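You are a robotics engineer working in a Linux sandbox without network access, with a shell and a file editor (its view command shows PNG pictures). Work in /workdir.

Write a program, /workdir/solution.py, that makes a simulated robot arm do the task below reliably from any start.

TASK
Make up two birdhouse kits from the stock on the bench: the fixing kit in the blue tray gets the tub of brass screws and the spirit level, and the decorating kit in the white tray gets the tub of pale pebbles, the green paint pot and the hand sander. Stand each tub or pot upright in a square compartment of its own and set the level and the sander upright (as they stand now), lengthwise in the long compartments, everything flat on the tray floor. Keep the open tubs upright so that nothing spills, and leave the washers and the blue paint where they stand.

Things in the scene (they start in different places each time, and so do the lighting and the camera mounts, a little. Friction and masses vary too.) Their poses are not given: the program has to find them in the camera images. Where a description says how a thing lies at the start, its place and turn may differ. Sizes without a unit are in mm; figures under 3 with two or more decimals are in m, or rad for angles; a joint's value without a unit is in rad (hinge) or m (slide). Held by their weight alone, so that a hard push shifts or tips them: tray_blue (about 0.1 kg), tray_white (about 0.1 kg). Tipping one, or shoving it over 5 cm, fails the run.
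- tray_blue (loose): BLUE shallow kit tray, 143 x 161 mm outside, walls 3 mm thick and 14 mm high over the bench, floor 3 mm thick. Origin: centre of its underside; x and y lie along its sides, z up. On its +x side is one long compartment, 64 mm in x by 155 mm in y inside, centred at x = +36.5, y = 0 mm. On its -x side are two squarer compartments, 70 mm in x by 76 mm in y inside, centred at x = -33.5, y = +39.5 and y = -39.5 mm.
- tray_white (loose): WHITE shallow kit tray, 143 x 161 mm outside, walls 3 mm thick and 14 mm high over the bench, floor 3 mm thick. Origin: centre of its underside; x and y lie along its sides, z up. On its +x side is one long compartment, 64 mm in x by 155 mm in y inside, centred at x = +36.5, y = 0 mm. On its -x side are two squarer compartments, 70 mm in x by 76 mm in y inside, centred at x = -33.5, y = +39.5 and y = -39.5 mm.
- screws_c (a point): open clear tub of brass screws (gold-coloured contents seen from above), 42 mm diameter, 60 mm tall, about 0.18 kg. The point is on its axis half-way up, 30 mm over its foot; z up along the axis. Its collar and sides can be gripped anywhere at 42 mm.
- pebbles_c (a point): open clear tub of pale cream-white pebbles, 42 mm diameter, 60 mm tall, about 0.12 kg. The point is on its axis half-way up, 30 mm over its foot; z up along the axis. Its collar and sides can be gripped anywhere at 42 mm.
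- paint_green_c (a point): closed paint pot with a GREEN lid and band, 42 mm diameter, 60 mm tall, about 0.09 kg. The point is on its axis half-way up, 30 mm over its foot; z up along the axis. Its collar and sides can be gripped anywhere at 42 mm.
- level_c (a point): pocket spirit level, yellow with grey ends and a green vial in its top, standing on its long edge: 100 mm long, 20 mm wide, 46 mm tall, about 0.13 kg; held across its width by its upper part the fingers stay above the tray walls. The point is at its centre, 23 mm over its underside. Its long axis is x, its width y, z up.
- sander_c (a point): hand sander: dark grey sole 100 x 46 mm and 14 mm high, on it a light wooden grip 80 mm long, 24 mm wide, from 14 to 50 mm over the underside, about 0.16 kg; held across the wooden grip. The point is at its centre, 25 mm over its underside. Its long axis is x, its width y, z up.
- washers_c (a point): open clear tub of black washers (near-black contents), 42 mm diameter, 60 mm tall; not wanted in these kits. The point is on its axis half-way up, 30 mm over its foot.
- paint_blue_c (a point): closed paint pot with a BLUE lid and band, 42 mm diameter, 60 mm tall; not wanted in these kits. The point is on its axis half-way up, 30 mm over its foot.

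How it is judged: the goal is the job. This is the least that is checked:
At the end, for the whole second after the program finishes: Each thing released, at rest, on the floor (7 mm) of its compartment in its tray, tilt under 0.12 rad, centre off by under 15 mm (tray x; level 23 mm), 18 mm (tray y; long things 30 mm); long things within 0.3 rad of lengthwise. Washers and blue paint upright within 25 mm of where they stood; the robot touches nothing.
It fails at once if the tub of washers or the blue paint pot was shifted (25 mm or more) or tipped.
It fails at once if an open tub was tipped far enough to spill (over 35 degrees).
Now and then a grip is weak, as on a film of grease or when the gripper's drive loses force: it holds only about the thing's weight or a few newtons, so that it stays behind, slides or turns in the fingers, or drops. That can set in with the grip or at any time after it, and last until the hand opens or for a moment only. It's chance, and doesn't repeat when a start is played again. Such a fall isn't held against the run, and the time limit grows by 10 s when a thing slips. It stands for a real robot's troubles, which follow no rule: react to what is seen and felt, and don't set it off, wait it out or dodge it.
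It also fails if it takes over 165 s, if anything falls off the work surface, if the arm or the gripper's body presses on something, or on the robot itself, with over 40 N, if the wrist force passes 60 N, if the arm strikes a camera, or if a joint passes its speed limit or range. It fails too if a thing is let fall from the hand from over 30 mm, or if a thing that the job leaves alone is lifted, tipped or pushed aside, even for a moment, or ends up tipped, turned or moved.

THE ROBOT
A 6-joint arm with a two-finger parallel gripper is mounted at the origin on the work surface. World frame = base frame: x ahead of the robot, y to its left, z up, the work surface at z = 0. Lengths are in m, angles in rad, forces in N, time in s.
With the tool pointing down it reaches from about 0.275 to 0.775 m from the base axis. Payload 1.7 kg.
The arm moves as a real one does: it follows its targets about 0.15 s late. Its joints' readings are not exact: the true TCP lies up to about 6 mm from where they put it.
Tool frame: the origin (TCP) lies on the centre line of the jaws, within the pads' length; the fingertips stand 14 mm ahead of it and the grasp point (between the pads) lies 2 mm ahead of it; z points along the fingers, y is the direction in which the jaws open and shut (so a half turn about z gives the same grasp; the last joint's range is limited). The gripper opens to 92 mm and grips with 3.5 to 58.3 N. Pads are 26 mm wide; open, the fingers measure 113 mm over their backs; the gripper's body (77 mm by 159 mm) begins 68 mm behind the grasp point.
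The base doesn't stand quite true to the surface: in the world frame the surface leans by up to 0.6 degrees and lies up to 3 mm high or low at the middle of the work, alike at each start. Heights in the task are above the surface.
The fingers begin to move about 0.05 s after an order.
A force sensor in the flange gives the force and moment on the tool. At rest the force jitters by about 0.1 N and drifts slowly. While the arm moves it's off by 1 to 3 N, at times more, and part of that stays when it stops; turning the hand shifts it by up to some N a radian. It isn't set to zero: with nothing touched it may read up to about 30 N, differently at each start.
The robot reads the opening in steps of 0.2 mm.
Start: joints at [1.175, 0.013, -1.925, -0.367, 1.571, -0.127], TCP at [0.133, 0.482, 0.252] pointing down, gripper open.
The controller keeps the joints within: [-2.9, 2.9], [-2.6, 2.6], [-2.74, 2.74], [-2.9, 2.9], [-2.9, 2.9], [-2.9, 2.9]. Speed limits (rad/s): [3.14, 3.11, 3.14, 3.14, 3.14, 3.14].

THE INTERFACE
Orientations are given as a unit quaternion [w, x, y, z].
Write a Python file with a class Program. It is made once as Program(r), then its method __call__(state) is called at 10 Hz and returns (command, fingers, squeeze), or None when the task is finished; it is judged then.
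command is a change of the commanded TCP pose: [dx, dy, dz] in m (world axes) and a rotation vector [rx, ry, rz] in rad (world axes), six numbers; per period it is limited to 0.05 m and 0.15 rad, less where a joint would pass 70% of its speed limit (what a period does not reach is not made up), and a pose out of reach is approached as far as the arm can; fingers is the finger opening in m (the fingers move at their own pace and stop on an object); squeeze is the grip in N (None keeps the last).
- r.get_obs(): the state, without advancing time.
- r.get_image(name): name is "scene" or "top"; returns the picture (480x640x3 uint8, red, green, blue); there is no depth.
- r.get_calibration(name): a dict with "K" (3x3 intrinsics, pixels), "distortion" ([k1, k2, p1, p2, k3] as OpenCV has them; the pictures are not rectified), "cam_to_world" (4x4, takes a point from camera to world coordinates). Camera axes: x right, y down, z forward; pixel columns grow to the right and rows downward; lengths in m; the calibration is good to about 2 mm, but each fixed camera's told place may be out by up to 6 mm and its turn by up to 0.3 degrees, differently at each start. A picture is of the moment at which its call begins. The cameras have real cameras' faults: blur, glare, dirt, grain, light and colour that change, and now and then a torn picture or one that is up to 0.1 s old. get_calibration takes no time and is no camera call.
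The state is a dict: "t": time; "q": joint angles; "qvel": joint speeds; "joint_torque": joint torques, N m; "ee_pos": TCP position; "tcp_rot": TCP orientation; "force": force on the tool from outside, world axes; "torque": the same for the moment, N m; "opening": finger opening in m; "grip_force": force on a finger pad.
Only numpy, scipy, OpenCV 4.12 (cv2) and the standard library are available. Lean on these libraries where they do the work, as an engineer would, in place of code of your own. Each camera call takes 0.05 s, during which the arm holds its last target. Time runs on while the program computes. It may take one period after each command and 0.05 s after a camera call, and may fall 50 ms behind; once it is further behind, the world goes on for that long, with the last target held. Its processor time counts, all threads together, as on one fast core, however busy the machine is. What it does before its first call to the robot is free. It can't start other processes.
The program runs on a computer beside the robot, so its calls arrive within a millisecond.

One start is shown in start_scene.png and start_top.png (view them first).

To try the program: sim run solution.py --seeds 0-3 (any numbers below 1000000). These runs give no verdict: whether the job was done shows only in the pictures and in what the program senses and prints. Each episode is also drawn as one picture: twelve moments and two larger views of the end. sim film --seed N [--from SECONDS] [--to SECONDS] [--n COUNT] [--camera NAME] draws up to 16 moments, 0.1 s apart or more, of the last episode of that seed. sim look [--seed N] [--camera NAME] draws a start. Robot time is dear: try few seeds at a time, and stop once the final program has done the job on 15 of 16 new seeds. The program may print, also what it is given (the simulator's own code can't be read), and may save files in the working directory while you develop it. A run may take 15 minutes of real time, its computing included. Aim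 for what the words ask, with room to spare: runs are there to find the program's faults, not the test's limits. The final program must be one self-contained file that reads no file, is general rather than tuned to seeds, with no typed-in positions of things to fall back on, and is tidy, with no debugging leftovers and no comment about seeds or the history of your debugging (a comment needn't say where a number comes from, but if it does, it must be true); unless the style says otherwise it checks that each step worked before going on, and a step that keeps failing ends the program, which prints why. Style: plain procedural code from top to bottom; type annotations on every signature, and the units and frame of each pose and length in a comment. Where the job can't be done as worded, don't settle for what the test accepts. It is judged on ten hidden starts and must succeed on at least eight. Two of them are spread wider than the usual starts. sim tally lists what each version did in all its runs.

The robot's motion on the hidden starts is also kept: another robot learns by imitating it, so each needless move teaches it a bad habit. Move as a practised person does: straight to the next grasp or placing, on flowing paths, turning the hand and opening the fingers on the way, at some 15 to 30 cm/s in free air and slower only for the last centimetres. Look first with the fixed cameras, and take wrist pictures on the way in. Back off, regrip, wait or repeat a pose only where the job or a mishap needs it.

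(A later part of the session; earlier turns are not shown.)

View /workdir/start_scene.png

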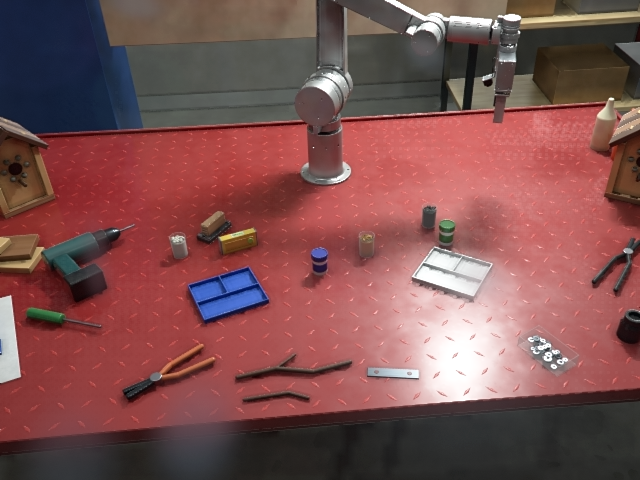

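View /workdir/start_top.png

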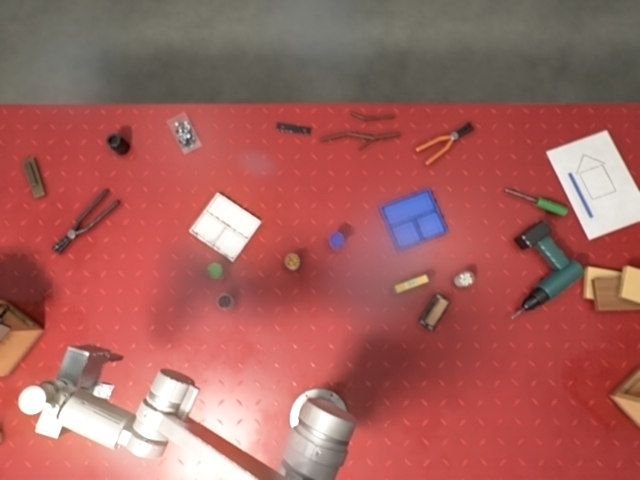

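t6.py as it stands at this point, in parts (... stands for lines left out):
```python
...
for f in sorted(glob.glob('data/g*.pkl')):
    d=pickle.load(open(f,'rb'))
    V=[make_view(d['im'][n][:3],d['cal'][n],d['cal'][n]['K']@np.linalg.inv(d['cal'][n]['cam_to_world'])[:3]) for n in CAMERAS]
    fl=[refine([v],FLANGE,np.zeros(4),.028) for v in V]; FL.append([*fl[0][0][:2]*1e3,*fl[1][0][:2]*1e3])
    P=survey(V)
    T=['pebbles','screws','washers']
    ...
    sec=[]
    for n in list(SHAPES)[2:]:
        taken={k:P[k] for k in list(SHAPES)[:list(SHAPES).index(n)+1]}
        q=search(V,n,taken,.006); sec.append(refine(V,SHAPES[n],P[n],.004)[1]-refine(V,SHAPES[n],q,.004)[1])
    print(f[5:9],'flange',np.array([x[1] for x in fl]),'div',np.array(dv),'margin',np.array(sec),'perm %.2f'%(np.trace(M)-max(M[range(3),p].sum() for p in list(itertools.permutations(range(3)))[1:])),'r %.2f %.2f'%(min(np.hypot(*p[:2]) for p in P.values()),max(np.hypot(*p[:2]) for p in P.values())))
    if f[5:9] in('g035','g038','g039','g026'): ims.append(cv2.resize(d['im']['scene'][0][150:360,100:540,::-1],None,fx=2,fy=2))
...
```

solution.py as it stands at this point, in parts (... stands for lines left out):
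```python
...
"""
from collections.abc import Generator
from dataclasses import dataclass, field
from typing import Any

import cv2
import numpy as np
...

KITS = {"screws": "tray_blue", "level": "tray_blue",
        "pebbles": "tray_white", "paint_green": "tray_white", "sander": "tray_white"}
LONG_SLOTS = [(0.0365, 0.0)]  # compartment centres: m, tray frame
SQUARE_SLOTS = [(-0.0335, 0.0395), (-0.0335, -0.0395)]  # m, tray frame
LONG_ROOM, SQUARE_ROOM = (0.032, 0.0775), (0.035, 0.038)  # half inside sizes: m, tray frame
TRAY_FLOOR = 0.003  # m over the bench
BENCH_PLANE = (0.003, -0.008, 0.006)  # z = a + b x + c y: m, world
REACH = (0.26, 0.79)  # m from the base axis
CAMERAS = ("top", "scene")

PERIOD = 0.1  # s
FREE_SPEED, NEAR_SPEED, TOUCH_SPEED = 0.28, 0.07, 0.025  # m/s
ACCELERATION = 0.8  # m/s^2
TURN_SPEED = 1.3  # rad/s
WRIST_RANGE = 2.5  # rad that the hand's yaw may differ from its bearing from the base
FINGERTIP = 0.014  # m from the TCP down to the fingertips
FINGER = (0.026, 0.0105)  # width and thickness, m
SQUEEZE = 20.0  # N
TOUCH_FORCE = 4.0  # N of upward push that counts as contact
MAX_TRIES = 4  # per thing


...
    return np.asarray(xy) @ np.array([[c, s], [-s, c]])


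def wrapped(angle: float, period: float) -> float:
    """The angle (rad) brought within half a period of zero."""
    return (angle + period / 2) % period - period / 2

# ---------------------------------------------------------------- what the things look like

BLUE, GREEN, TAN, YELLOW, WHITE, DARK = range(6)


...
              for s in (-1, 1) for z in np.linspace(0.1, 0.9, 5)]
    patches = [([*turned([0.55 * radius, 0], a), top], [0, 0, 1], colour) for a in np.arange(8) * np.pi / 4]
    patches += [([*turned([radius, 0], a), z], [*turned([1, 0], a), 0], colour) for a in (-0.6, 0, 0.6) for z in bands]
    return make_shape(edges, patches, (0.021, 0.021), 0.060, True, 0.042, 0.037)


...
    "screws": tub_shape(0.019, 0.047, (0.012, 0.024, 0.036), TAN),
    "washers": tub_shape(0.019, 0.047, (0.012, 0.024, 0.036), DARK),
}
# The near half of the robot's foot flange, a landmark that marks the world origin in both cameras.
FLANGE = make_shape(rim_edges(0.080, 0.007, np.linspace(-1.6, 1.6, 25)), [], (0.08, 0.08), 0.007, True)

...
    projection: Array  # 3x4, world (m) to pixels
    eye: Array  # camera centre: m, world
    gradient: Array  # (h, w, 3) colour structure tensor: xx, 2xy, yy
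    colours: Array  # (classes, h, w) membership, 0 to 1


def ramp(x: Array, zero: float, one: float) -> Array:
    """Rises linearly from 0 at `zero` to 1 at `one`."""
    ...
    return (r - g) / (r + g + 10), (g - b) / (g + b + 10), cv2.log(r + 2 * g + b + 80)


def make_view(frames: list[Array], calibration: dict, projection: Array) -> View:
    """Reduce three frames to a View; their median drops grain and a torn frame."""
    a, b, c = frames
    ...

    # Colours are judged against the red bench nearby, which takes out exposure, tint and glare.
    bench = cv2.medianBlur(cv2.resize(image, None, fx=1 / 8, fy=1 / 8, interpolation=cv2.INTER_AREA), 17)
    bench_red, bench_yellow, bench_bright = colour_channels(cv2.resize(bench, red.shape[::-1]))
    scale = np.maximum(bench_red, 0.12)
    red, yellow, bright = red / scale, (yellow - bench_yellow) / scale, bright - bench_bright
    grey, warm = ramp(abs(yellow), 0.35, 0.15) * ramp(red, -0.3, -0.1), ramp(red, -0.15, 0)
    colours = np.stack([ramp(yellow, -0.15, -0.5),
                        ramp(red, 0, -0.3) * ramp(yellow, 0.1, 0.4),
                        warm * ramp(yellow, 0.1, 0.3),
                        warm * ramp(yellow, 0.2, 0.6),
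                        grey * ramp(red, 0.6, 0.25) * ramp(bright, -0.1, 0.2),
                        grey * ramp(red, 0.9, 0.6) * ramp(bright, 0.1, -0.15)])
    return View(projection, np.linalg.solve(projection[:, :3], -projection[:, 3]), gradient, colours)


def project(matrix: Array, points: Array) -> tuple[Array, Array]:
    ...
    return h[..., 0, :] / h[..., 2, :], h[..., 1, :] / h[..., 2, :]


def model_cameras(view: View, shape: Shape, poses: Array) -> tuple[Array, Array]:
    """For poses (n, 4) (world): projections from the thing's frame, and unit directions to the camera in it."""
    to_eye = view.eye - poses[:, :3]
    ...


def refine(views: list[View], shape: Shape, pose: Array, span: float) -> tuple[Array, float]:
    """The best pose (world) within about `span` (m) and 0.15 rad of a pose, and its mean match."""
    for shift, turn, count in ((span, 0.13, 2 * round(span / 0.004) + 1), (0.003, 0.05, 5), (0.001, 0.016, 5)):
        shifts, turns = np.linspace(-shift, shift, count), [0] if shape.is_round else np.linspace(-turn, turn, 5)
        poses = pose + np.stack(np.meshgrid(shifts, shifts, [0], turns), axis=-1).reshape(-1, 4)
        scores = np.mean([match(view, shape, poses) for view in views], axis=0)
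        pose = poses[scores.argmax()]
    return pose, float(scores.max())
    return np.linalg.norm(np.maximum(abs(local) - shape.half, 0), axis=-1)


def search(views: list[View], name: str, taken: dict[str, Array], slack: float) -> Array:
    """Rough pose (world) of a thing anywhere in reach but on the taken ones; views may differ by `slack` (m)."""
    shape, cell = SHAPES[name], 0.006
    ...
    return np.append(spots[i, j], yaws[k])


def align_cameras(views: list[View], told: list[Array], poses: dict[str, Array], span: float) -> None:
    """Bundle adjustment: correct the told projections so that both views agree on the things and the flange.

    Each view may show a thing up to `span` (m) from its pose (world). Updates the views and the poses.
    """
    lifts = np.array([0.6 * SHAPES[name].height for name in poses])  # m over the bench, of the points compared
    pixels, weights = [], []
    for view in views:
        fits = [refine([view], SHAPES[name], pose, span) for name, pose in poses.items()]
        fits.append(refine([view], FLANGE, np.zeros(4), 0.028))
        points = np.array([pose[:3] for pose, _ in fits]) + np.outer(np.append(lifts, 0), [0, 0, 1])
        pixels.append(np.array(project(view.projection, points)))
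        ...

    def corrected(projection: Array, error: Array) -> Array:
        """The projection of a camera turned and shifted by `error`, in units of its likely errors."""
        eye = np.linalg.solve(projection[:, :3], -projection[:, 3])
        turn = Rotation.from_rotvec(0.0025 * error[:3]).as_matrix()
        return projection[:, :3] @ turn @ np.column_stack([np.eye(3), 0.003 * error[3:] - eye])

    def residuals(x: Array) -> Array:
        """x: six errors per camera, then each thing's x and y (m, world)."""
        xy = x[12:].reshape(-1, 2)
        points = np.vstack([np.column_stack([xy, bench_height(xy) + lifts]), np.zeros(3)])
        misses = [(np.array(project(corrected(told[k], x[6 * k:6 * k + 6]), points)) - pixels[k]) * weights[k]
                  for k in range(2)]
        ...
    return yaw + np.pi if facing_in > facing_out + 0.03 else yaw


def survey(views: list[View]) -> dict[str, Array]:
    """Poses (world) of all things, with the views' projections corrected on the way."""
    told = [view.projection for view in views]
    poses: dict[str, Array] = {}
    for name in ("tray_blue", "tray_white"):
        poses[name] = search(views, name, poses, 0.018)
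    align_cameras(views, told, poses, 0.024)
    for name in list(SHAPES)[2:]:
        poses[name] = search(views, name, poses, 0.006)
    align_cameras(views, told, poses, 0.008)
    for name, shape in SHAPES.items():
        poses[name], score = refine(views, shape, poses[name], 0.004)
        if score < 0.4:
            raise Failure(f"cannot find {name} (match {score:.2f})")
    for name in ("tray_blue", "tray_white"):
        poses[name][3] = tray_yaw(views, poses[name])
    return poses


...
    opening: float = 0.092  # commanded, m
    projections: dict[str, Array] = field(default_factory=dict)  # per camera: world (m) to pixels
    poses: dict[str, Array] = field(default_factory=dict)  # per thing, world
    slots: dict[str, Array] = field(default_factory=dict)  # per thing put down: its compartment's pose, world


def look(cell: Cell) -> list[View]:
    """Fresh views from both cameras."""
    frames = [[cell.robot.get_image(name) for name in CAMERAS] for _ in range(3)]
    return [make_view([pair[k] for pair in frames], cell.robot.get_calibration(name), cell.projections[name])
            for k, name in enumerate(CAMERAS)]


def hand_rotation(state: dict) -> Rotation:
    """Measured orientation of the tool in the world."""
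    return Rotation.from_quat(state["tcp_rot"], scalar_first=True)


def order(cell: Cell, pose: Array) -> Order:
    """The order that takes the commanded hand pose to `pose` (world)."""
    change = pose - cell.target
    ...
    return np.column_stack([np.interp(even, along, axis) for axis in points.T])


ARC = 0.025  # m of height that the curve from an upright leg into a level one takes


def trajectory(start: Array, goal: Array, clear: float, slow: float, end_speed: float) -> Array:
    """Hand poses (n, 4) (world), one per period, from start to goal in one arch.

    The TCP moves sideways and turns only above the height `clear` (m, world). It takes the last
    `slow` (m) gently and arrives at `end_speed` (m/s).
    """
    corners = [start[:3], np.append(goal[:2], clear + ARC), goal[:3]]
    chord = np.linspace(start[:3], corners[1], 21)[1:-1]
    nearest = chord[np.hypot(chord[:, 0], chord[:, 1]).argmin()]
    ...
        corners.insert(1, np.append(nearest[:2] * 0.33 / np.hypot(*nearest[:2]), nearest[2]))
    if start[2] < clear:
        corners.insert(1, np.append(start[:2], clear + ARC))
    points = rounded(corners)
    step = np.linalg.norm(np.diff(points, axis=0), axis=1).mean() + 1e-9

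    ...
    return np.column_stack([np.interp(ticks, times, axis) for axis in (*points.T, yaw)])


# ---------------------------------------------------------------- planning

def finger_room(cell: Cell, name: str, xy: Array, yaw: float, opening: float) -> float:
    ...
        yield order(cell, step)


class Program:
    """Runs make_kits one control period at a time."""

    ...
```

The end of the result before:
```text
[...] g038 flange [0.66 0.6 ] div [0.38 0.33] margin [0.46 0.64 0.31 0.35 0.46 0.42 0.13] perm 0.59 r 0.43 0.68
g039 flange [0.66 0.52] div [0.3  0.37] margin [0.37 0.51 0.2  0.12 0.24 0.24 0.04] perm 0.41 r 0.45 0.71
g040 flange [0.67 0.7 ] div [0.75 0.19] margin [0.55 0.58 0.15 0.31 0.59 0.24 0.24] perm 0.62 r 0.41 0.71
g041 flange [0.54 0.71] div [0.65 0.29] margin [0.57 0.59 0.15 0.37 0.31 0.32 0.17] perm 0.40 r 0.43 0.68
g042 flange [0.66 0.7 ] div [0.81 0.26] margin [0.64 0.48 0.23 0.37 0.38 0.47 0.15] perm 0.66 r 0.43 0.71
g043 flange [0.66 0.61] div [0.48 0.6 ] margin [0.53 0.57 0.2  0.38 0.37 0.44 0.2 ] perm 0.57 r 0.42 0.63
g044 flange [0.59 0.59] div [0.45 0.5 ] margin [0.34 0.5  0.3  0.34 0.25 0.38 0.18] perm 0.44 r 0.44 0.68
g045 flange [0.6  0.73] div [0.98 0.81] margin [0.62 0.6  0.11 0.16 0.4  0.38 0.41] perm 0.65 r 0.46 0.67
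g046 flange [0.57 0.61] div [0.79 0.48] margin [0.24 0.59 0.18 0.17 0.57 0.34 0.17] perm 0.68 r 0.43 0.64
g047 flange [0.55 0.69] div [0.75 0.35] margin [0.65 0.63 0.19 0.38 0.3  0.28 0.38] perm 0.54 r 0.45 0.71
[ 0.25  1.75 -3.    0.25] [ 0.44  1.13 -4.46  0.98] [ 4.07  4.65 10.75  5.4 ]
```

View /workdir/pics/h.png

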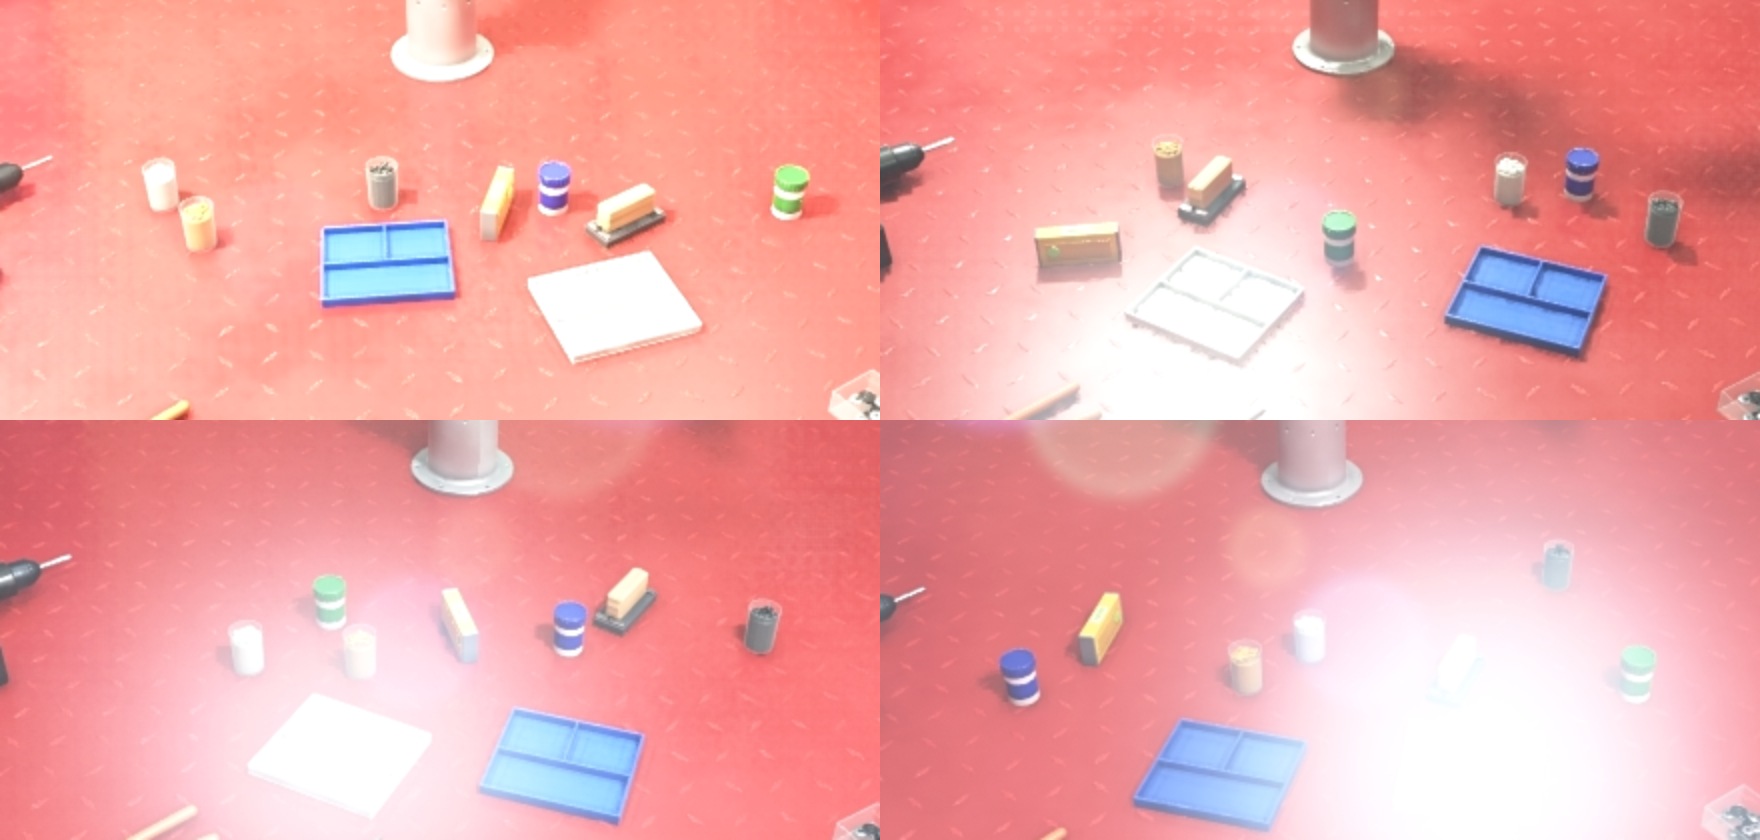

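```bash
cd /workdir; cat > ed.py <<'E'
s=open('solution.py').read()
def rep(a,b):
    global s
    assert s.count(a)==1,(s.count(a),a); s=s.replace(a,b)
rep("from typing import Any\n","from itertools import permutations\nfrom typing import Any\n")
rep('''LONG_ROOM, SQUARE_ROOM = (0.032, 0.0775), (0.035, 0.038)  # half inside sizes: m, tray frame
''','')
rep('''LONG_SLOTS = [''','''TRAYS = ("tray_blue", "tray_white")
LONG_SLOTS = [''')
rep('''BENCH_PLANE = (0.003, -0.008, 0.006)  # z = a + b x + c y: m, world
REACH = (0.26, 0.79)  # m from the base axis
''','''TRAY_WALL = 0.011  # m over the tray's floor
BENCH_PLANE = (0.003, -0.008, 0.006)  # the bench's fixed lean, z = a + b x + c y: m, world
REACH = (0.27, 0.78)  # m from the base axis
''')
rep('''FREE_SPEED, NEAR_SPEED, TOUCH_SPEED = 0.28, 0.07, 0.025  # m/s''','''FREE_SPEED, NEAR_SPEED, TOUCH_SPEED = 0.27, 0.07, 0.022  # m/s''')
rep('''SQUEEZE = 20.0  # N
TOUCH_FORCE = 4.0  # N of upward push that counts as contact
''','''ARC = 0.025  # m of height that the curve from an upright leg into a level one takes
CLEAR_HEIGHT = 0.084  # m over the bench at which the empty hand's TCP can pass over everything
LOOK_HEIGHT = 0.16  # m, world: TCP height while the cameras look for a lost thing
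GRASP_MARGINS = (0.009, 0.012, 0.015, 0.018)  # m between an open finger and the thing to be gripped
RELEASE_MARGIN = 0.008  # m between an open finger and the thing let go
SQUEEZE = 15.0  # N
FIRM_GRIP = 0.7 * SQUEEZE  # N on a pad; less is a weak grip
TOUCH_FORCE, BUMP_FORCE = 4.0, 7.0  # N of upward push that is contact, where one is and is not expected
''')
rep('''ARC = 0.025  # m of height that the curve from an upright leg into a level one takes


def trajectory''','def trajectory')
rep('''BLUE, GREEN, TAN, YELLOW, WHITE, DARK = range(6)''','''BLUE, GREEN, TAN, YELLOW, WHITE, DARK, NOT_DARK = range(7)''')
rep('''    return make_shape(edges, patches, (0.021''','''    if colour == DARK:  # unlike the dark parts of the tools on the bench, the tub stands free
        patches += [([x, y, z], [0.7, 0, 0.7], NOT_DARK)
                    for x in (-0.015, 0, 0.015) for y in (-0.034, 0.034) for z in (0.015, 0.035)]
    return make_shape(edges, patches, (0.021''')
rep('''# The near half''','''LOOK_ALIKES = (("level", "sander"), ("pebbles", "screws", "washers"))
# The near half''')
rep('''membership, 0 to 1
''','''membership, 0 to 1
    clarity: Array  # (h, w) 1, falling towards 0 where glare washes the picture out
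''')
rep('''    bench_red, bench_yellow, bench_bright = colour_channels(cv2.resize(bench, red.shape[::-1]))
''','''    bench = cv2.resize(bench, red.shape[::-1])
    bench_red, bench_yellow, bench_bright = colour_channels(bench)
''')
rep('''    colours = np.stack([''','''    dark = grey * ramp(red, 0.9, 0.6) * ramp(bright, 0.1, -0.15)
    colours = np.stack([''')
rep('''                        grey * ramp(red, 0.9, 0.6) * ramp(bright, 0.1, -0.15)])
    return View(projection, np.linalg.solve(projection[:, :3], -projection[:, 3]), gradient, colours)
''','''                        dark, 1 - dark])
    clarity = 0.1 + 0.9 * ramp(np.float32(bench[..., 1]), 240, 160)
    return View(projection, camera_centre(projection), gradient, colours, clarity)
''')
rep('''def make_view(''','''def camera_centre(projection: Array) -> Array:
    """Where the camera with this 3x4 projection stands (m, world)."""
    return np.linalg.solve(projection[:, :3], -projection[:, 3])


def make_view(''')
rep('''        eye = np.linalg.solve(projection[:, :3], -projection[:, 3])
''','')
rep("0.003 * error[3:] - eye])","0.003 * error[3:] - camera_centre(projection)])")
rep('''def model_cameras(''','''def sample(view: View, image: Array, points: Array) -> Array:
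    """Values of one of a view's maps at points (..., 3) (m, world)."""
    u, v = project(view.projection, points.reshape(-1, 3))
    return ndimage.map_coordinates(image, [v, u], order=0, mode="nearest").reshape(points.shape[:-1])


def model_cameras(''')
rep('''and its mean match."""
''','''and its mean match."""
    clarity = [sample(view, view.clarity, pose[:3]) for view in views]
''')
rep("scores = np.mean([match(view, shape, poses) for view in views], axis=0)","scores = np.average([match(view, shape, poses) for view in views], axis=0, weights=clarity)")
a=s.index('def search('); b=s.index('def align_cameras(')
s=s[:a]+'''def search(views: list[View], name: str, taken: dict[str, Array], slack: float,
           centre: Array, radius: float) -> Array:
    """Rough pose (world) of a thing in reach, within `radius` (m) of `centre` (m, world) and off the taken things.

    The views may disagree about its place by `slack` (m).
    """
    shape, pitch = SHAPES[name], 0.006
    xy = np.stack(np.meshgrid(np.arange(0.05, 0.8, pitch), np.arange(-0.75, 0.75, pitch), indexing="ij"), axis=-1)
    spots = np.dstack([xy, bench_height(xy)])
    reach = np.linalg.norm(xy, axis=-1)
    free = (reach > REACH[0]) & (reach < REACH[1]) & (np.linalg.norm(xy - centre[:2], axis=-1) < radius)
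    for other, pose in taken.items():
        free &= distance_to(other, pose, xy) > min(shape.half) / 2

    # The model is only tried where its main colour shows most.
    blur = (41, 41) if name in TRAYS else (5, 5)
    hint = sum(sample(view, cv2.blur(view.colours[shape.colours[0]], blur), spots + [0, 0, 0.7 * shape.height])
               for view in views)
    likely = np.unravel_index(np.argsort(-(1 + hint) * free, axis=None)[:1500 if shape.is_round else 600], free.shape)

    yaws = np.zeros(1) if shape.is_round else np.arange(16) * np.pi / 16
    window = 2 * round(slack / pitch) + 1
    volumes, weights = [], []
    for view in views:
        scores = np.zeros((len(yaws), *free.shape))
        for layer, yaw in zip(scores, yaws):
            layer[likely] = match(view, shape, np.insert(spots[likely], 3, yaw, axis=1))
        volumes.append(0.3 * scores + 0.7 * ndimage.maximum_filter(scores, (1, window, window)))
        weights.append(sample(view, view.clarity, spots))
    total = sum(volume * weight for volume, weight in zip(volumes, weights)) / sum(weights) * free
    k, i, j = np.unravel_index(total.argmax(), total.shape)
    return np.append(spots[i, j], yaws[k])


'''+s[b:]
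rep('''    pixels, weights = [], []
''','''    origin = np.array([0, 0, bench_height(np.zeros(2)), 0])
    pixels, weights = [], []
''')
rep("FLANGE, np.zeros(4), 0.028","FLANGE, origin, 0.032")
rep("bench_height(xy) + lifts]), np.zeros(3)])","bench_height(xy) + lifts]), origin[:3]])")
rep('''    for name in ("tray_blue", "tray_white"):
        poses[name] = search(views, name, poses, 0.018)
    align_cameras(views, told, poses, 0.024)
    for name in list(SHAPES)[2:]:
        poses[name] = search(views, name, poses, 0.006)
''','''    for name in TRAYS:
        poses[name] = search(views, name, poses, 0.018, np.zeros(2), np.inf)
    align_cameras(views, told, poses, 0.024)
    for name in [name for name in SHAPES if name not in TRAYS]:
        poses[name] = search(views, name, poses, 0.006, np.zeros(2), np.inf)
    for names in LOOK_ALIKES:  # share out their places in the way that fits best as a whole
        fits = {(name, place): refine(views, SHAPES[name], poses[place], 0.008) for name in names for place in names}
        best = max(permutations(names), key=lambda places: sum(fits[pair][1] for pair in zip(names, places)))
        poses.update({name: fits[name, place][0] for name, place in zip(names, best)})
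''')
rep('''    for name in ("tray_blue", "tray_white"):
        poses[name][3]''','''    for name in TRAYS:
        poses[name][3]''')
rep('''    slots: dict[str, Array] = field(default_factory=dict)  # per thing put down: its compartment's pose, world
''','''    done: list[str] = field(default_factory=list)  # the things that stand in their compartments
''')
a=s.index('def hand_rotation('); b=s.index('def order(')
s=s[:a]+'''def hand_pose(cell: Cell) -> Array:
    """The measured hand pose (world), its yaw unwrapped round its bearing from the base."""
    position = cell.state["ee_pos"]
    x_axis = Rotation.from_quat(cell.state["tcp_rot"], scalar_first=True).apply([1, 0, 0])
    return np.append(position, bearing(position) + wrapped(bearing(x_axis) - bearing(position), 2 * np.pi))


'''+s[b:]
rep('''def wrapped(''','''def bearing(xy: Array) -> float:
    """Heading (rad) of a vector's first two components."""
    return np.arctan2(xy[1], xy[0])


def wrapped(''')
a=s.index('    corners = [start[:3], np.append(goal'); b=s.index('    points = rounded(corners)')
s=s[:a]+'''    first = np.append(start[:2], clear + ARC) if start[2] < clear else start[:3]
    last = np.append(goal[:2], clear + ARC) if goal[2] < clear else goal[:3]
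    corners = [start[:3], first, last, goal[:3]]
    nearest = min(np.linspace(first, last, 21), key=lambda point: np.hypot(*point[:2]))
    if np.hypot(*nearest[:2]) < min(0.34, np.hypot(*start[:2]) - 0.02, np.hypot(*goal[:2]) - 0.02):
        corners.insert(2, np.append(nearest[:2] * 0.37 / np.hypot(*nearest[:2]), nearest[2]))  # round the base
    corners = corners[:1] + [b for a, b in zip(corners, corners[1:]) if np.linalg.norm(b - a) > 1e-4]
'''+s[b:]
a=s.index('# ---------------------------------------------------------------- planning')
s=s[:a]+'''def move(cell: Cell, goal: Array) -> Steps:
    """Take the empty hand to a pose (world) in free air."""
    for step in trajectory(cell.target, goal, CLEAR_HEIGHT, 0.003, 0.03):
        yield order(cell, step)


def set_fingers(cell: Cell, opening: float) -> Steps:
    """Move the fingers towards an opening (m) until they are nearly there, grip firmly or stop."""
    cell.opening, readings = opening, [cell.state["opening"]]
    while len(readings) < 4 or abs(readings[-1] - readings[-3]) > 0.0005:
        yield order(cell, cell.target)
        readings.append(cell.state["opening"])
        if abs(readings[-1] - opening) < 0.008 or (opening < readings[-1] and cell.state["grip_force"] > FIRM_GRIP):
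            return


def push_from_below(forces: list[float]) -> float:
    """By how much (N) the last of these upward force readings exceeds the ones just before it."""
    return forces[-1] - np.median(forces[-6:-1]) if len(forces) > 3 else 0.0


# ---------------------------------------------------------------- planning

def finger_room(cell: Cell, name: str, xy: Array, yaw: float, opening: float) -> float:
    """Gap (m) from the fingers, at xy (m, world), yaw (rad) and opening (m), to the stock other than `name`."""
    outline = [(x, side * (opening / 2 + y)) for x in np.linspace(-0.5, 0.5, 3) * FINGER[0]
               for y in (0, FINGER[1]) for side in (-1, 1)]
    points = xy + turned(outline, yaw)
    return min(distance_to(other, pose, points).min() for other, pose in cell.poses.items()
               if other != name and other not in TRAYS)


def choose_hand(cell: Cell, name: str, pose: Array, margins: tuple[float, ...]) -> tuple[float, float, float]:
    """Hand yaw (rad, world), opening (m) and least finger gap (m) round a thing at a pose (world).

    Each finger stands off the thing by one of the margins (m). Room comes first, then the smaller turn.
    """
    shape, now = SHAPES[name], cell.target[3]
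    yaws = now + np.linspace(-2.4, 2.4, 25) if shape.is_round else pose[3] + np.pi * np.arange(-3, 4)
    options = []
    for yaw in yaws[abs(yaws - bearing(pose)) < WRIST_RANGE]:
        for margin in margins:
            opening = shape.grip_width + 2 * margin
            room = min(finger_room(cell, name, pose[:2], yaw, opening), margin + max(GRASP_MARGINS) - max(margins))
            options.append((room - 0.002 * abs(yaw - now), yaw, opening, room))
    return max(options)[1:]


def choose_next(cell: Cell) -> str:
    """The nearest thing still to be put away, but a hemmed-in one rather after its neighbours."""
    def cost(name: str) -> float:
        """Roughly the m of travel that starting with this thing is worth."""
        room = choose_hand(cell, name, cell.poses[name], GRASP_MARGINS)[2]
        return np.linalg.norm(cell.poses[name][:2] - cell.target[:2]) + 100 * max(0.014 - room, 0)
    return min((name for name in KITS if name not in cell.done), key=cost)


def choose_slot(cell: Cell, name: str) -> Array:
    """Pose (world) for a thing on the floor of the nearest free compartment of its kind."""
    tray = cell.poses[KITS[name]]
    spots = tray[:2] + turned(SQUARE_SLOTS if SHAPES[name].is_round else LONG_SLOTS, tray[3])
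    free = [xy for xy in spots if all(np.linalg.norm(xy - cell.poses[other][:2]) > 0.035 for other in cell.done)]
    if not free:
        raise Failure(f"no free compartment for {name}")
    xy = min(free, key=lambda spot: np.linalg.norm(spot - cell.poses[name][:2]))
    return np.array([*xy, bench_height(xy) + TRAY_FLOOR, tray[3] + np.pi / 2])


def carrying_height(cell: Cell, name: str, slot: Array) -> float:
    """TCP height (m, world) from which a held thing can swing over to its slot (a pose, world)."""
    shape, pose = SHAPES[name], cell.poses[name]
    line = np.linspace(pose[:2], slot[:2], 60)
    tops = [place[2] + SHAPES[other].height + 0.008 for other, place in cell.poses.items()
            if other != name and distance_to(other, place, line).min() < np.hypot(*shape.half) + 0.025]
    # At the least the fingers rise past the thing's top, so that they cannot drag it over if it stays behind.
    return max(tops + [pose[2] + shape.height - shape.grip_height + FINGERTIP]) + shape.grip_height


def over_a_tray(cell: Cell, pose: Array, margin: float) -> bool:
    """Whether a pose (world) lies within `margin` (m) of a tray."""
    return any(distance_to(tray, cell.poses[tray], pose[:2]) <= margin for tray in TRAYS)


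def is_seated(cell: Cell, name: str) -> bool:
    """Whether a thing is so near a free compartment's middle that it cannot be leaning on a wall."""
    pose, slot = cell.poses[name], choose_slot(cell, name)
    along, across = abs(turned(pose[:2] - slot[:2], -slot[3]))
    if SHAPES[name].is_round:
        return across < 0.006 and along < 0.009
    return across < 0.005 and along < 0.018 and abs(wrapped(pose[3] - slot[3], np.pi)) < 0.1


# ---------------------------------------------------------------- picking and placing

def pick(cell: Cell, name: str) -> Steps:
    """Reach for a thing and grip it; returns whether it is firmly held."""
    shape, pose = SHAPES[name], cell.poses[name]
    yaw, opening, _ = choose_hand(cell, name, pose, GRASP_MARGINS)
    goal = np.array([*pose[:2], pose[2] + shape.grip_height, yaw])
    clear, forces = pose[2] + CLEAR_HEIGHT, []
    for step in [*trajectory(cell.target, goal, clear, 0.012, 0.03), goal]:
        if cell.state["ee_pos"][2] > clear - 0.005:
            cell.opening = opening
        yield order(cell, step)
        forces.append(cell.state["force"][2])
        if np.allclose(step[:2], goal[:2]) and push_from_below(forces) > BUMP_FORCE:
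            print(f"A finger met something on the way down to {name}.")
            return False
    for _ in range(2):
        yield from set_fingers(cell, 0.0)
        around_it = abs(cell.state["opening"] - shape.grip_width) < 0.005
        if around_it and cell.state["grip_force"] > FIRM_GRIP:
            return True
        print(f"The grip on {name} is weak." if around_it else f"The fingers missed {name}.")
        yield from set_fingers(cell, opening)
        if not around_it:
            break
    return False


def carry(cell: Cell, name: str, goal: Array, clear: float) -> Steps:
    """Take the held thing over the height `clear` (m, world) and down to a hand pose (world) until it touches.

    Returns how far (m) above that pose it touched, or None if it slipped out of the fingers.
    """
    path = list(trajectory(cell.target, goal, clear, 0.018, TOUCH_SPEED))
    path += [goal - [0, 0, depth, 0] for depth in np.arange(1, 10) * TOUCH_SPEED * PERIOD]
    forces, may_hang_low = [], False
    while path:
        over_goal = np.allclose(path[0][:2], goal[:2])
        if may_hang_low and over_goal and cell.target[2] - path[0][2] > NEAR_SPEED * PERIOD:
            path.insert(0, np.array([*goal[:2], cell.target[2] - NEAR_SPEED * PERIOD, goal[3]]))
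        yield order(cell, path.pop(0))
        if cell.state["opening"] < 0.6 * SHAPES[name].grip_width:
            return None
        may_hang_low |= cell.state["grip_force"] < FIRM_GRIP
        forces.append(cell.state["force"][2])
        height = cell.state["ee_pos"][2] - goal[2]
        if over_goal and height < 0.035 and push_from_below(forces) > (TOUCH_FORCE if height < 0.012 else BUMP_FORCE):
            break
    yield order(cell, np.array([*goal[:2], cell.state["ee_pos"][2], goal[3]]))
    return height


def place(cell: Cell, name: str) -> Steps:
    """Stand the held thing in its compartment; returns whether it was felt to touch the floor."""
    shape, slot = SHAPES[name], choose_slot(cell, name)
    yaw, opening, _ = choose_hand(cell, name, slot, (RELEASE_MARGIN,))
    goal = np.array([*slot[:2], slot[2] + cell.state["ee_pos"][2] - cell.poses[name][2], yaw])
    height = yield from carry(cell, name, goal, carrying_height(cell, name, slot))

    # The sander is a close fit: if it stops a wall's height too soon, try a little to either side.
    if name == "sander" and height is not None and abs(height - TRAY_WALL) < 0.003:
        print(f"The {name} seems to have come down on a wall.")
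        for shift in (0.006, -0.006, 0.0):
            beside = goal + [*turned([0, shift], slot[3]), 0, 0]
            height = yield from carry(cell, name, beside, goal[2] + TRAY_WALL + 0.004)
            if height is None or height < TRAY_WALL / 2:
                break

    if height is None:
        print(f"Lost hold of {name}.")
        cell.poses[name][:2] = cell.state["ee_pos"][:2]
        return False
    yield from set_fingers(cell, opening)
    cell.poses[name] = slot
    if abs(height) > 0.007:
        print(f"Set {name} down {1000 * height:+.0f} mm from the expected height.")
    return abs(height) <= 0.007


def find_again(cell: Cell, name: str, thorough: bool) -> Steps:
    """After a mishap, get the hand out of the way and update the poses of a thing and of the trays.

    On the open bench the scene camera, which looks in under the raised hand, is enough. Otherwise,
    or if `thorough`, the arm swings aside for the top camera too.
    """
    expected, hand = cell.poses[name], cell.state["ee_pos"]
    yield order(cell, np.array([*cell.target[:2], min(hand[2] + 0.005, cell.target[2] + 0.045), cell.target[3]]))
    stands = []
    if not thorough and not over_a_tray(cell, expected, 0.05):
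        stands.append((np.array([*cell.target[:2], LOOK_HEIGHT, cell.target[3]]), ("scene",)))
    for side in (0.5, -0.5) if expected[1] > 0 else (-0.5, 0.5):
        heading = bearing(expected) + side
        yaw = np.clip(cell.target[3], heading - WRIST_RANGE, heading + WRIST_RANGE)
        stands.append((np.array([*turned([0.38, 0], heading), LOOK_HEIGHT, yaw]), CAMERAS))

    others = {other: pose for other, pose in cell.poses.items() if other != name and other not in TRAYS}
    for stand, cameras in stands:
        yield from move(cell, stand)
        views = look(cell, cameras)
        pose = search(views, name, others, 0.0, expected, 0.2)
        pose[2] += TRAY_FLOOR * over_a_tray(cell, pose, 0.0)
        pose, score = refine(views, SHAPES[name], pose, 0.008)
        if score > 0.45 if cameras == CAMERAS else score > 0.6 and not over_a_tray(cell, pose, 0.03):
            cell.poses[name] = pose
            for tray in TRAYS:
                moved, score = refine(views, SHAPES[tray], cell.poses[tray], 0.016)
                if score > 0.7 and np.linalg.norm(moved[:2] - cell.poses[tray][:2]) > 0.003:
                    cell.poses[tray] = moved
            return
    raise Failure(f"cannot see {name} standing upright anywhere near where it was lost")


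def put_away(cell: Cell, name: str) -> Steps:
    """Bring one thing to its compartment, finding and gripping it anew after each mishap."""
    for attempt in range(MAX_TRIES):
        if (yield from pick(cell, name)) and (yield from place(cell, name)):
            return
        yield from find_again(cell, name, thorough=attempt > 0)
        if is_seated(cell, name):
            return
    raise Failure(f"{name} is still not in its compartment after {MAX_TRIES} tries")


def find_everything(cell: Cell) -> None:
    """Survey the bench, with fresh pictures if the first ones will not do."""
    for name in CAMERAS:
        calibration = cell.robot.get_calibration(name)
        cell.projections[name] = calibration["K"] @ np.linalg.inv(calibration["cam_to_world"])[:3]
    for _ in range(MAX_TRIES):
        views = look(cell, CAMERAS)
        poses, unseen = survey(views)
        if not unseen:
            cell.poses = poses
            cell.projections = {name: view.projection for name, view in zip(CAMERAS, views)}
            return
    raise Failure(f"cannot find {', '.join(unseen)}")


def make_kits(cell: Cell) -> Steps:
    """The whole job."""
    find_everything(cell)
    cell.target = hand_pose(cell)
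    while len(cell.done) < len(KITS):
        name = choose_next(cell)
        yield from put_away(cell, name)
        cell.done.append(name)
    if cell.target[2] < CLEAR_HEIGHT:
        yield from move(cell, cell.target + [0, 0, 0.09, 0])
    views = look(cell, CAMERAS)
    unseen = [name for name in KITS
              if max(refine([view], SHAPES[name], cell.poses[name], 0.012)[1] for view in views) < 0.45]
    print(f"Finished, but the cameras cannot confirm {', '.join(unseen)}." if unseen else "Both kits are made up.")


'''+s[s.index('class Program:'):]
rep('''def look(cell: Cell) -> list[View]:
    """Fresh views from both cameras."""
    frames = [[cell.robot.get_image(name) for name in CAMERAS] for _ in range(3)]
    return [make_view([pair[k] for pair in frames], cell.robot.get_calibration(name), cell.projections[name])
            for k, name in enumerate(CAMERAS)]''','''def look(cell: Cell, cameras: tuple[str, ...]) -> list[View]:
    """Fresh views from these cameras."""
    rounds = [[cell.robot.get_image(name) for name in cameras] for _ in range(3)]
    return [make_view(frames, cell.robot.get_calibration(name), cell.projections[name])
            for name, frames in zip(cameras, zip(*rounds))]''')
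rep("frames: list[Array], calibration","frames: tuple[Array, ...], calibration")
rep('''-> dict[str, Array]:
    """Poses (world) of all things, with the views' projections corrected on the way."""''','''-> tuple[dict[str, Array], list[str]]:
    """Poses (world) of all things, and the names of any that match poorly. Corrects the views' projections."""''')
rep('''    for name, shape in SHAPES.items():
''','''    unseen = []
    for name, shape in SHAPES.items():
''')
rep('''            raise Failure(f"cannot find {name} (match {score:.2f})")''','''            unseen.append(name)''')
rep('''tray_yaw(views, poses[name])
    return poses''','''tray_yaw(views, poses[name])
    return poses, unseen''')
open('solution.py','w').write(s)
E
python3 ed.py
sed -i 's/P=survey(V)/P=survey(V)[0]/' t5.py t6.py; sed -i 's/search(V,n,taken,.006)/search(V,n,taken,.006,np.zeros(2),9)/; s/FLANGE,np.zeros(4),.028/FLANGE,np.array([0,0,.003,0]),.032/' t6.py
OMP_NUM_THREADS=1 python3 t6.py | cut -c1-5,42-
cat > t7.py <<'E'
from solution import *
rng=np.random.default_rng(0); worst=np.zeros(4)
def fk_ok(p): return np.hypot(np.sqrt(p[:,0]**2+p[:,1]**2-.063**2)-.199,p[:,2]-.05).min()
m=9
for i in range(3000):
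    def rp(z): r,a=rng.uniform(.35,.76),rng.uniform(-1,1); return np.array([r*np.cos(a),r*np.sin(a),z,rng.uniform(-1.6,1.6)])
    A=rp(rng.choice([.04,.04,.1,.16])) if i%4 else np.array([.133,.482,.252,1.3]); B=rp(rng.choice([.04,.04,.16]))
    if i%7==0 and i%4: B[:2]=A[:2]+rng.choice([0,.006,.03])*rng.normal(size=2); B[3]=A[3]+rng.choice([0,.2,1.5])
    if np.allclose(A[:3],B[:3]): 
        if A[2]>.08: continue
    c=rng.choice([.084,.1]); p=np.vstack([A,trajectory(A,B,c,.012,.03)]); d=np.diff(p,axis=0)
    assert np.isfinite(p).all() and np.allclose(p[-1],B),(A,B,p[-1])
    w=np.array([np.linalg.norm(d[:,:3],axis=1).max(),abs(d[:,3]).max(),len(p),abs(d[:,3]-np.diff(np.arctan2(p[:,1],p[:,0]))).max()])
    if w[1]>.15: print(A,B,c,w)
    worst=np.maximum(worst,w); m=min(m,fk_ok(p))
print(worst,m)
E
python3 t7.py | tail
```

```text
g000 argin [0.42 0.58 0.33 0.4  0.33 0.39 0.24] perm 0.41 r 0.41 0.70
g001 argin [0.38 0.47 0.2  0.26 0.39 0.42 0.24] perm 0.45 r 0.43 0.64
g002 argin [0.38 0.61 0.23 0.28 0.26 0.31 0.23] perm 0.35 r 0.43 0.66
g003 argin [0.39 0.62 0.25 0.24 0.48 0.3  0.2 ] perm 0.53 r 0.42 0.68
g004 argin [0.32 0.65 0.12 0.22 0.29 0.37 0.26] perm 0.36 r 0.43 0.70
g005 argin [0.27 0.5  0.17 0.41 0.39 0.32 0.3 ] perm 0.32 r 0.41 0.70
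g006 argin [0.59 0.54 0.18 0.2  0.34 0.35 0.24] perm 0.37 r 0.44 0.69
g007 argin [0.62 0.56 0.2  0.31 0.44 0.48 0.36] perm 0.50 r 0.44 0.63
g008 argin [0.47 0.57 0.26 0.23 0.4  0.49 0.23] perm 0.47 r 0.43 0.66
g009 argin [0.39 0.69 0.18 0.44 0.37 0.29 0.17] perm 0.48 r 0.44 0.69
g010 argin [0.64 0.59 0.17 0.45 0.51 0.34 0.19] perm 0.45 r 0.43 0.69
g011 argin [0.61 0.38 0.16 0.19 0.55 0.34 0.3 ] perm 0.52 r 0.42 0.69
g012 argin [0.65 0.52 0.21 0.24 0.48 0.38 0.31] perm 0.49 r 0.43 0.66
g013 argin [0.34 0.54 0.12 0.29 0.4  0.41 0.24] perm 0.48 r 0.46 0.63
g014 argin [0.42 0.6  0.11 0.33 0.35 0.33 0.27] perm 0.41 r 0.43 0.71
g015 argin [0.44 0.44 0.29 0.42 0.46 0.44 0.14] perm 0.48 r 0.41 0.63
g016 argin [0.39 0.58 0.15 0.23 0.42 0.36 0.33] perm 0.50 r 0.44 0.70
g017 argin [0.33 0.61 0.31 0.25 0.29 0.44 0.24] perm 0.35 r 0.38 0.73
g018 argin [0.55 0.53 0.25 0.35 0.55 0.44 0.21] perm 0.40 r 0.45 0.69
g019 argin [0.49 0.63 0.23 0.28 0.58 0.39 0.28] perm 0.52 r 0.44 0.67
g020 argin [0.59 0.64 0.2  0.33 0.28 0.38 0.19] perm 0.40 r 0.43 0.68
g021 argin [0.5  0.69 0.27 0.35 0.54 0.23 0.19] perm 0.42 r 0.41 0.67
g022 argin [0.34 0.57 0.19 0.37 0.37 0.41 0.22] perm 0.32 r 0.39 0.68
g023 argin [0.61 0.65 0.11 0.24 0.35 0.49 0.24] perm 0.47 r 0.41 0.70
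g024 argin [0.49 0.59 0.19 0.34 0.39 0.51 0.28] perm 0.46 r 0.41 0.63
g025 argin [0.33 0.53 0.14 0.18 0.34 0.49 0.21] perm 0.31 r 0.41 0.67
g026 argin [0.39 0.55 0.14 0.22 0.15 0.36 0.23] perm 0.35 r 0.39 0.64
g027 argin [0.64 0.58 0.21 0.21 0.23 0.45 0.25] perm 0.28 r 0.43 0.70
g028 argin [0.62 0.6  0.17 0.41 0.4  0.35 0.21] perm 0.42 r 0.44 0.70
g029 argin [0.28 0.54 0.21 0.41 0.33 0.41 0.28] perm 0.40 r 0.43 0.65
g030 argin [0.72 0.39 0.15 0.22 0.52 0.41 0.15] perm 0.47 r 0.43 0.63
g031 argin [0.43 0.58 0.18 0.29 0.4  0.35 0.14] perm 0.40 r 0.44 0.63
g032 argin [0.34 0.55 0.31 0.33 0.6  0.29 0.26] perm 0.48 r 0.45 0.71
g033 argin [0.68 0.59 0.19 0.23 0.4  0.34 0.27] perm 0.49 r 0.45 0.67
g034 argin [0.3  0.59 0.24 0.29 0.56 0.52 0.15] perm 0.46 r 0.43 0.69
g035 argin [0.28 0.41 0.18 0.29 0.49 0.37 0.25] perm 0.44 r 0.42 0.65
g036 argin [0.36 0.53 0.18 0.22 0.58 0.15 0.25] perm 0.55 r 0.42 0.69
g037 argin [0.71 0.56 0.23 0.29 0.39 0.52 0.24] perm 0.45 r 0.42 0.70
g038 argin [0.45 0.64 0.23 0.35 0.38 0.51 0.16] perm 0.52 r 0.43 0.68
g039 argin [0.39 0.52 0.21 0.28 0.35 0.28 0.17] perm 0.29 r 0.45 0.70
g040 argin [0.55 0.4  0.14 0.35 0.58 0.23 0.25] perm 0.45 r 0.41 0.71
g041 argin [0.57 0.44 0.16 0.38 0.3  0.32 0.21] perm 0.37 r 0.42 0.67
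g042 argin [0.64 0.48 0.18 0.37 0.37 0.47 0.25] perm 0.51 r 0.43 0.71
g043 argin [0.53 0.57 0.18 0.38 0.37 0.44 0.32] perm 0.47 r 0.42 0.63
g044 argin [0.34 0.49 0.31 0.35 0.19 0.38 0.22] perm 0.33 r 0.44 0.68
g045 argin [0.59 0.6  0.09 0.15 0.4  0.38 0.36] perm 0.48 r 0.46 0.67
g046 argin [0.24 0.59 0.18 0.17 0.58 0.19 0.22] perm 0.50 r 0.43 0.64
g047 argin [0.54 0.64 0.21 0.39 0.3  0.28 0.33] perm 0.40 r 0.45 0.71
[0.5  4.16  4.64 10.71  5.41]
[ 0.45288318  0.15480844  0.16       -0.43196716] [0.45916118 0.16077102 0.16       1.06803284] 0.084 [1.34340816e-03 2.12050637e-01 1.10000000e+01 2.10888780e-01]
[ 0.24524505  0.32955501  0.1        -1.37997812] [0.23846    0.32213337 0.04       1.44104546] 0.1 [1.70150394e-02 1.52104204e-01 2.90000000e+01 1.52102420e-01]
[ 0.30708595  0.36881744  0.16       -0.92329836] [0.31367137 0.37102321 0.16       0.57670164] 0.084 [1.21977579e-03 2.63450344e-01 1.00000000e+01 2.64783010e-01]
[0.48778345 0.47886498 0.16       1.2493724 ] [0.4937538  0.47903844 0.16       2.7493724 ] 0.1 [1.13876406e-03 2.85984448e-01 1.00000000e+01 2.87115133e-01]
[ 0.34936249 -0.03939602  0.16        0.48229849] [ 0.35033517 -0.0364067   0.16        1.98229849] 0.1 [1.01586519e-03 4.84731328e-01 9.00000000e+00 4.81902440e-01]
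[2.70018601e-02 4.84731328e-01 5.30000000e+01 4.81902440e-01] 0.11652420402334353
```

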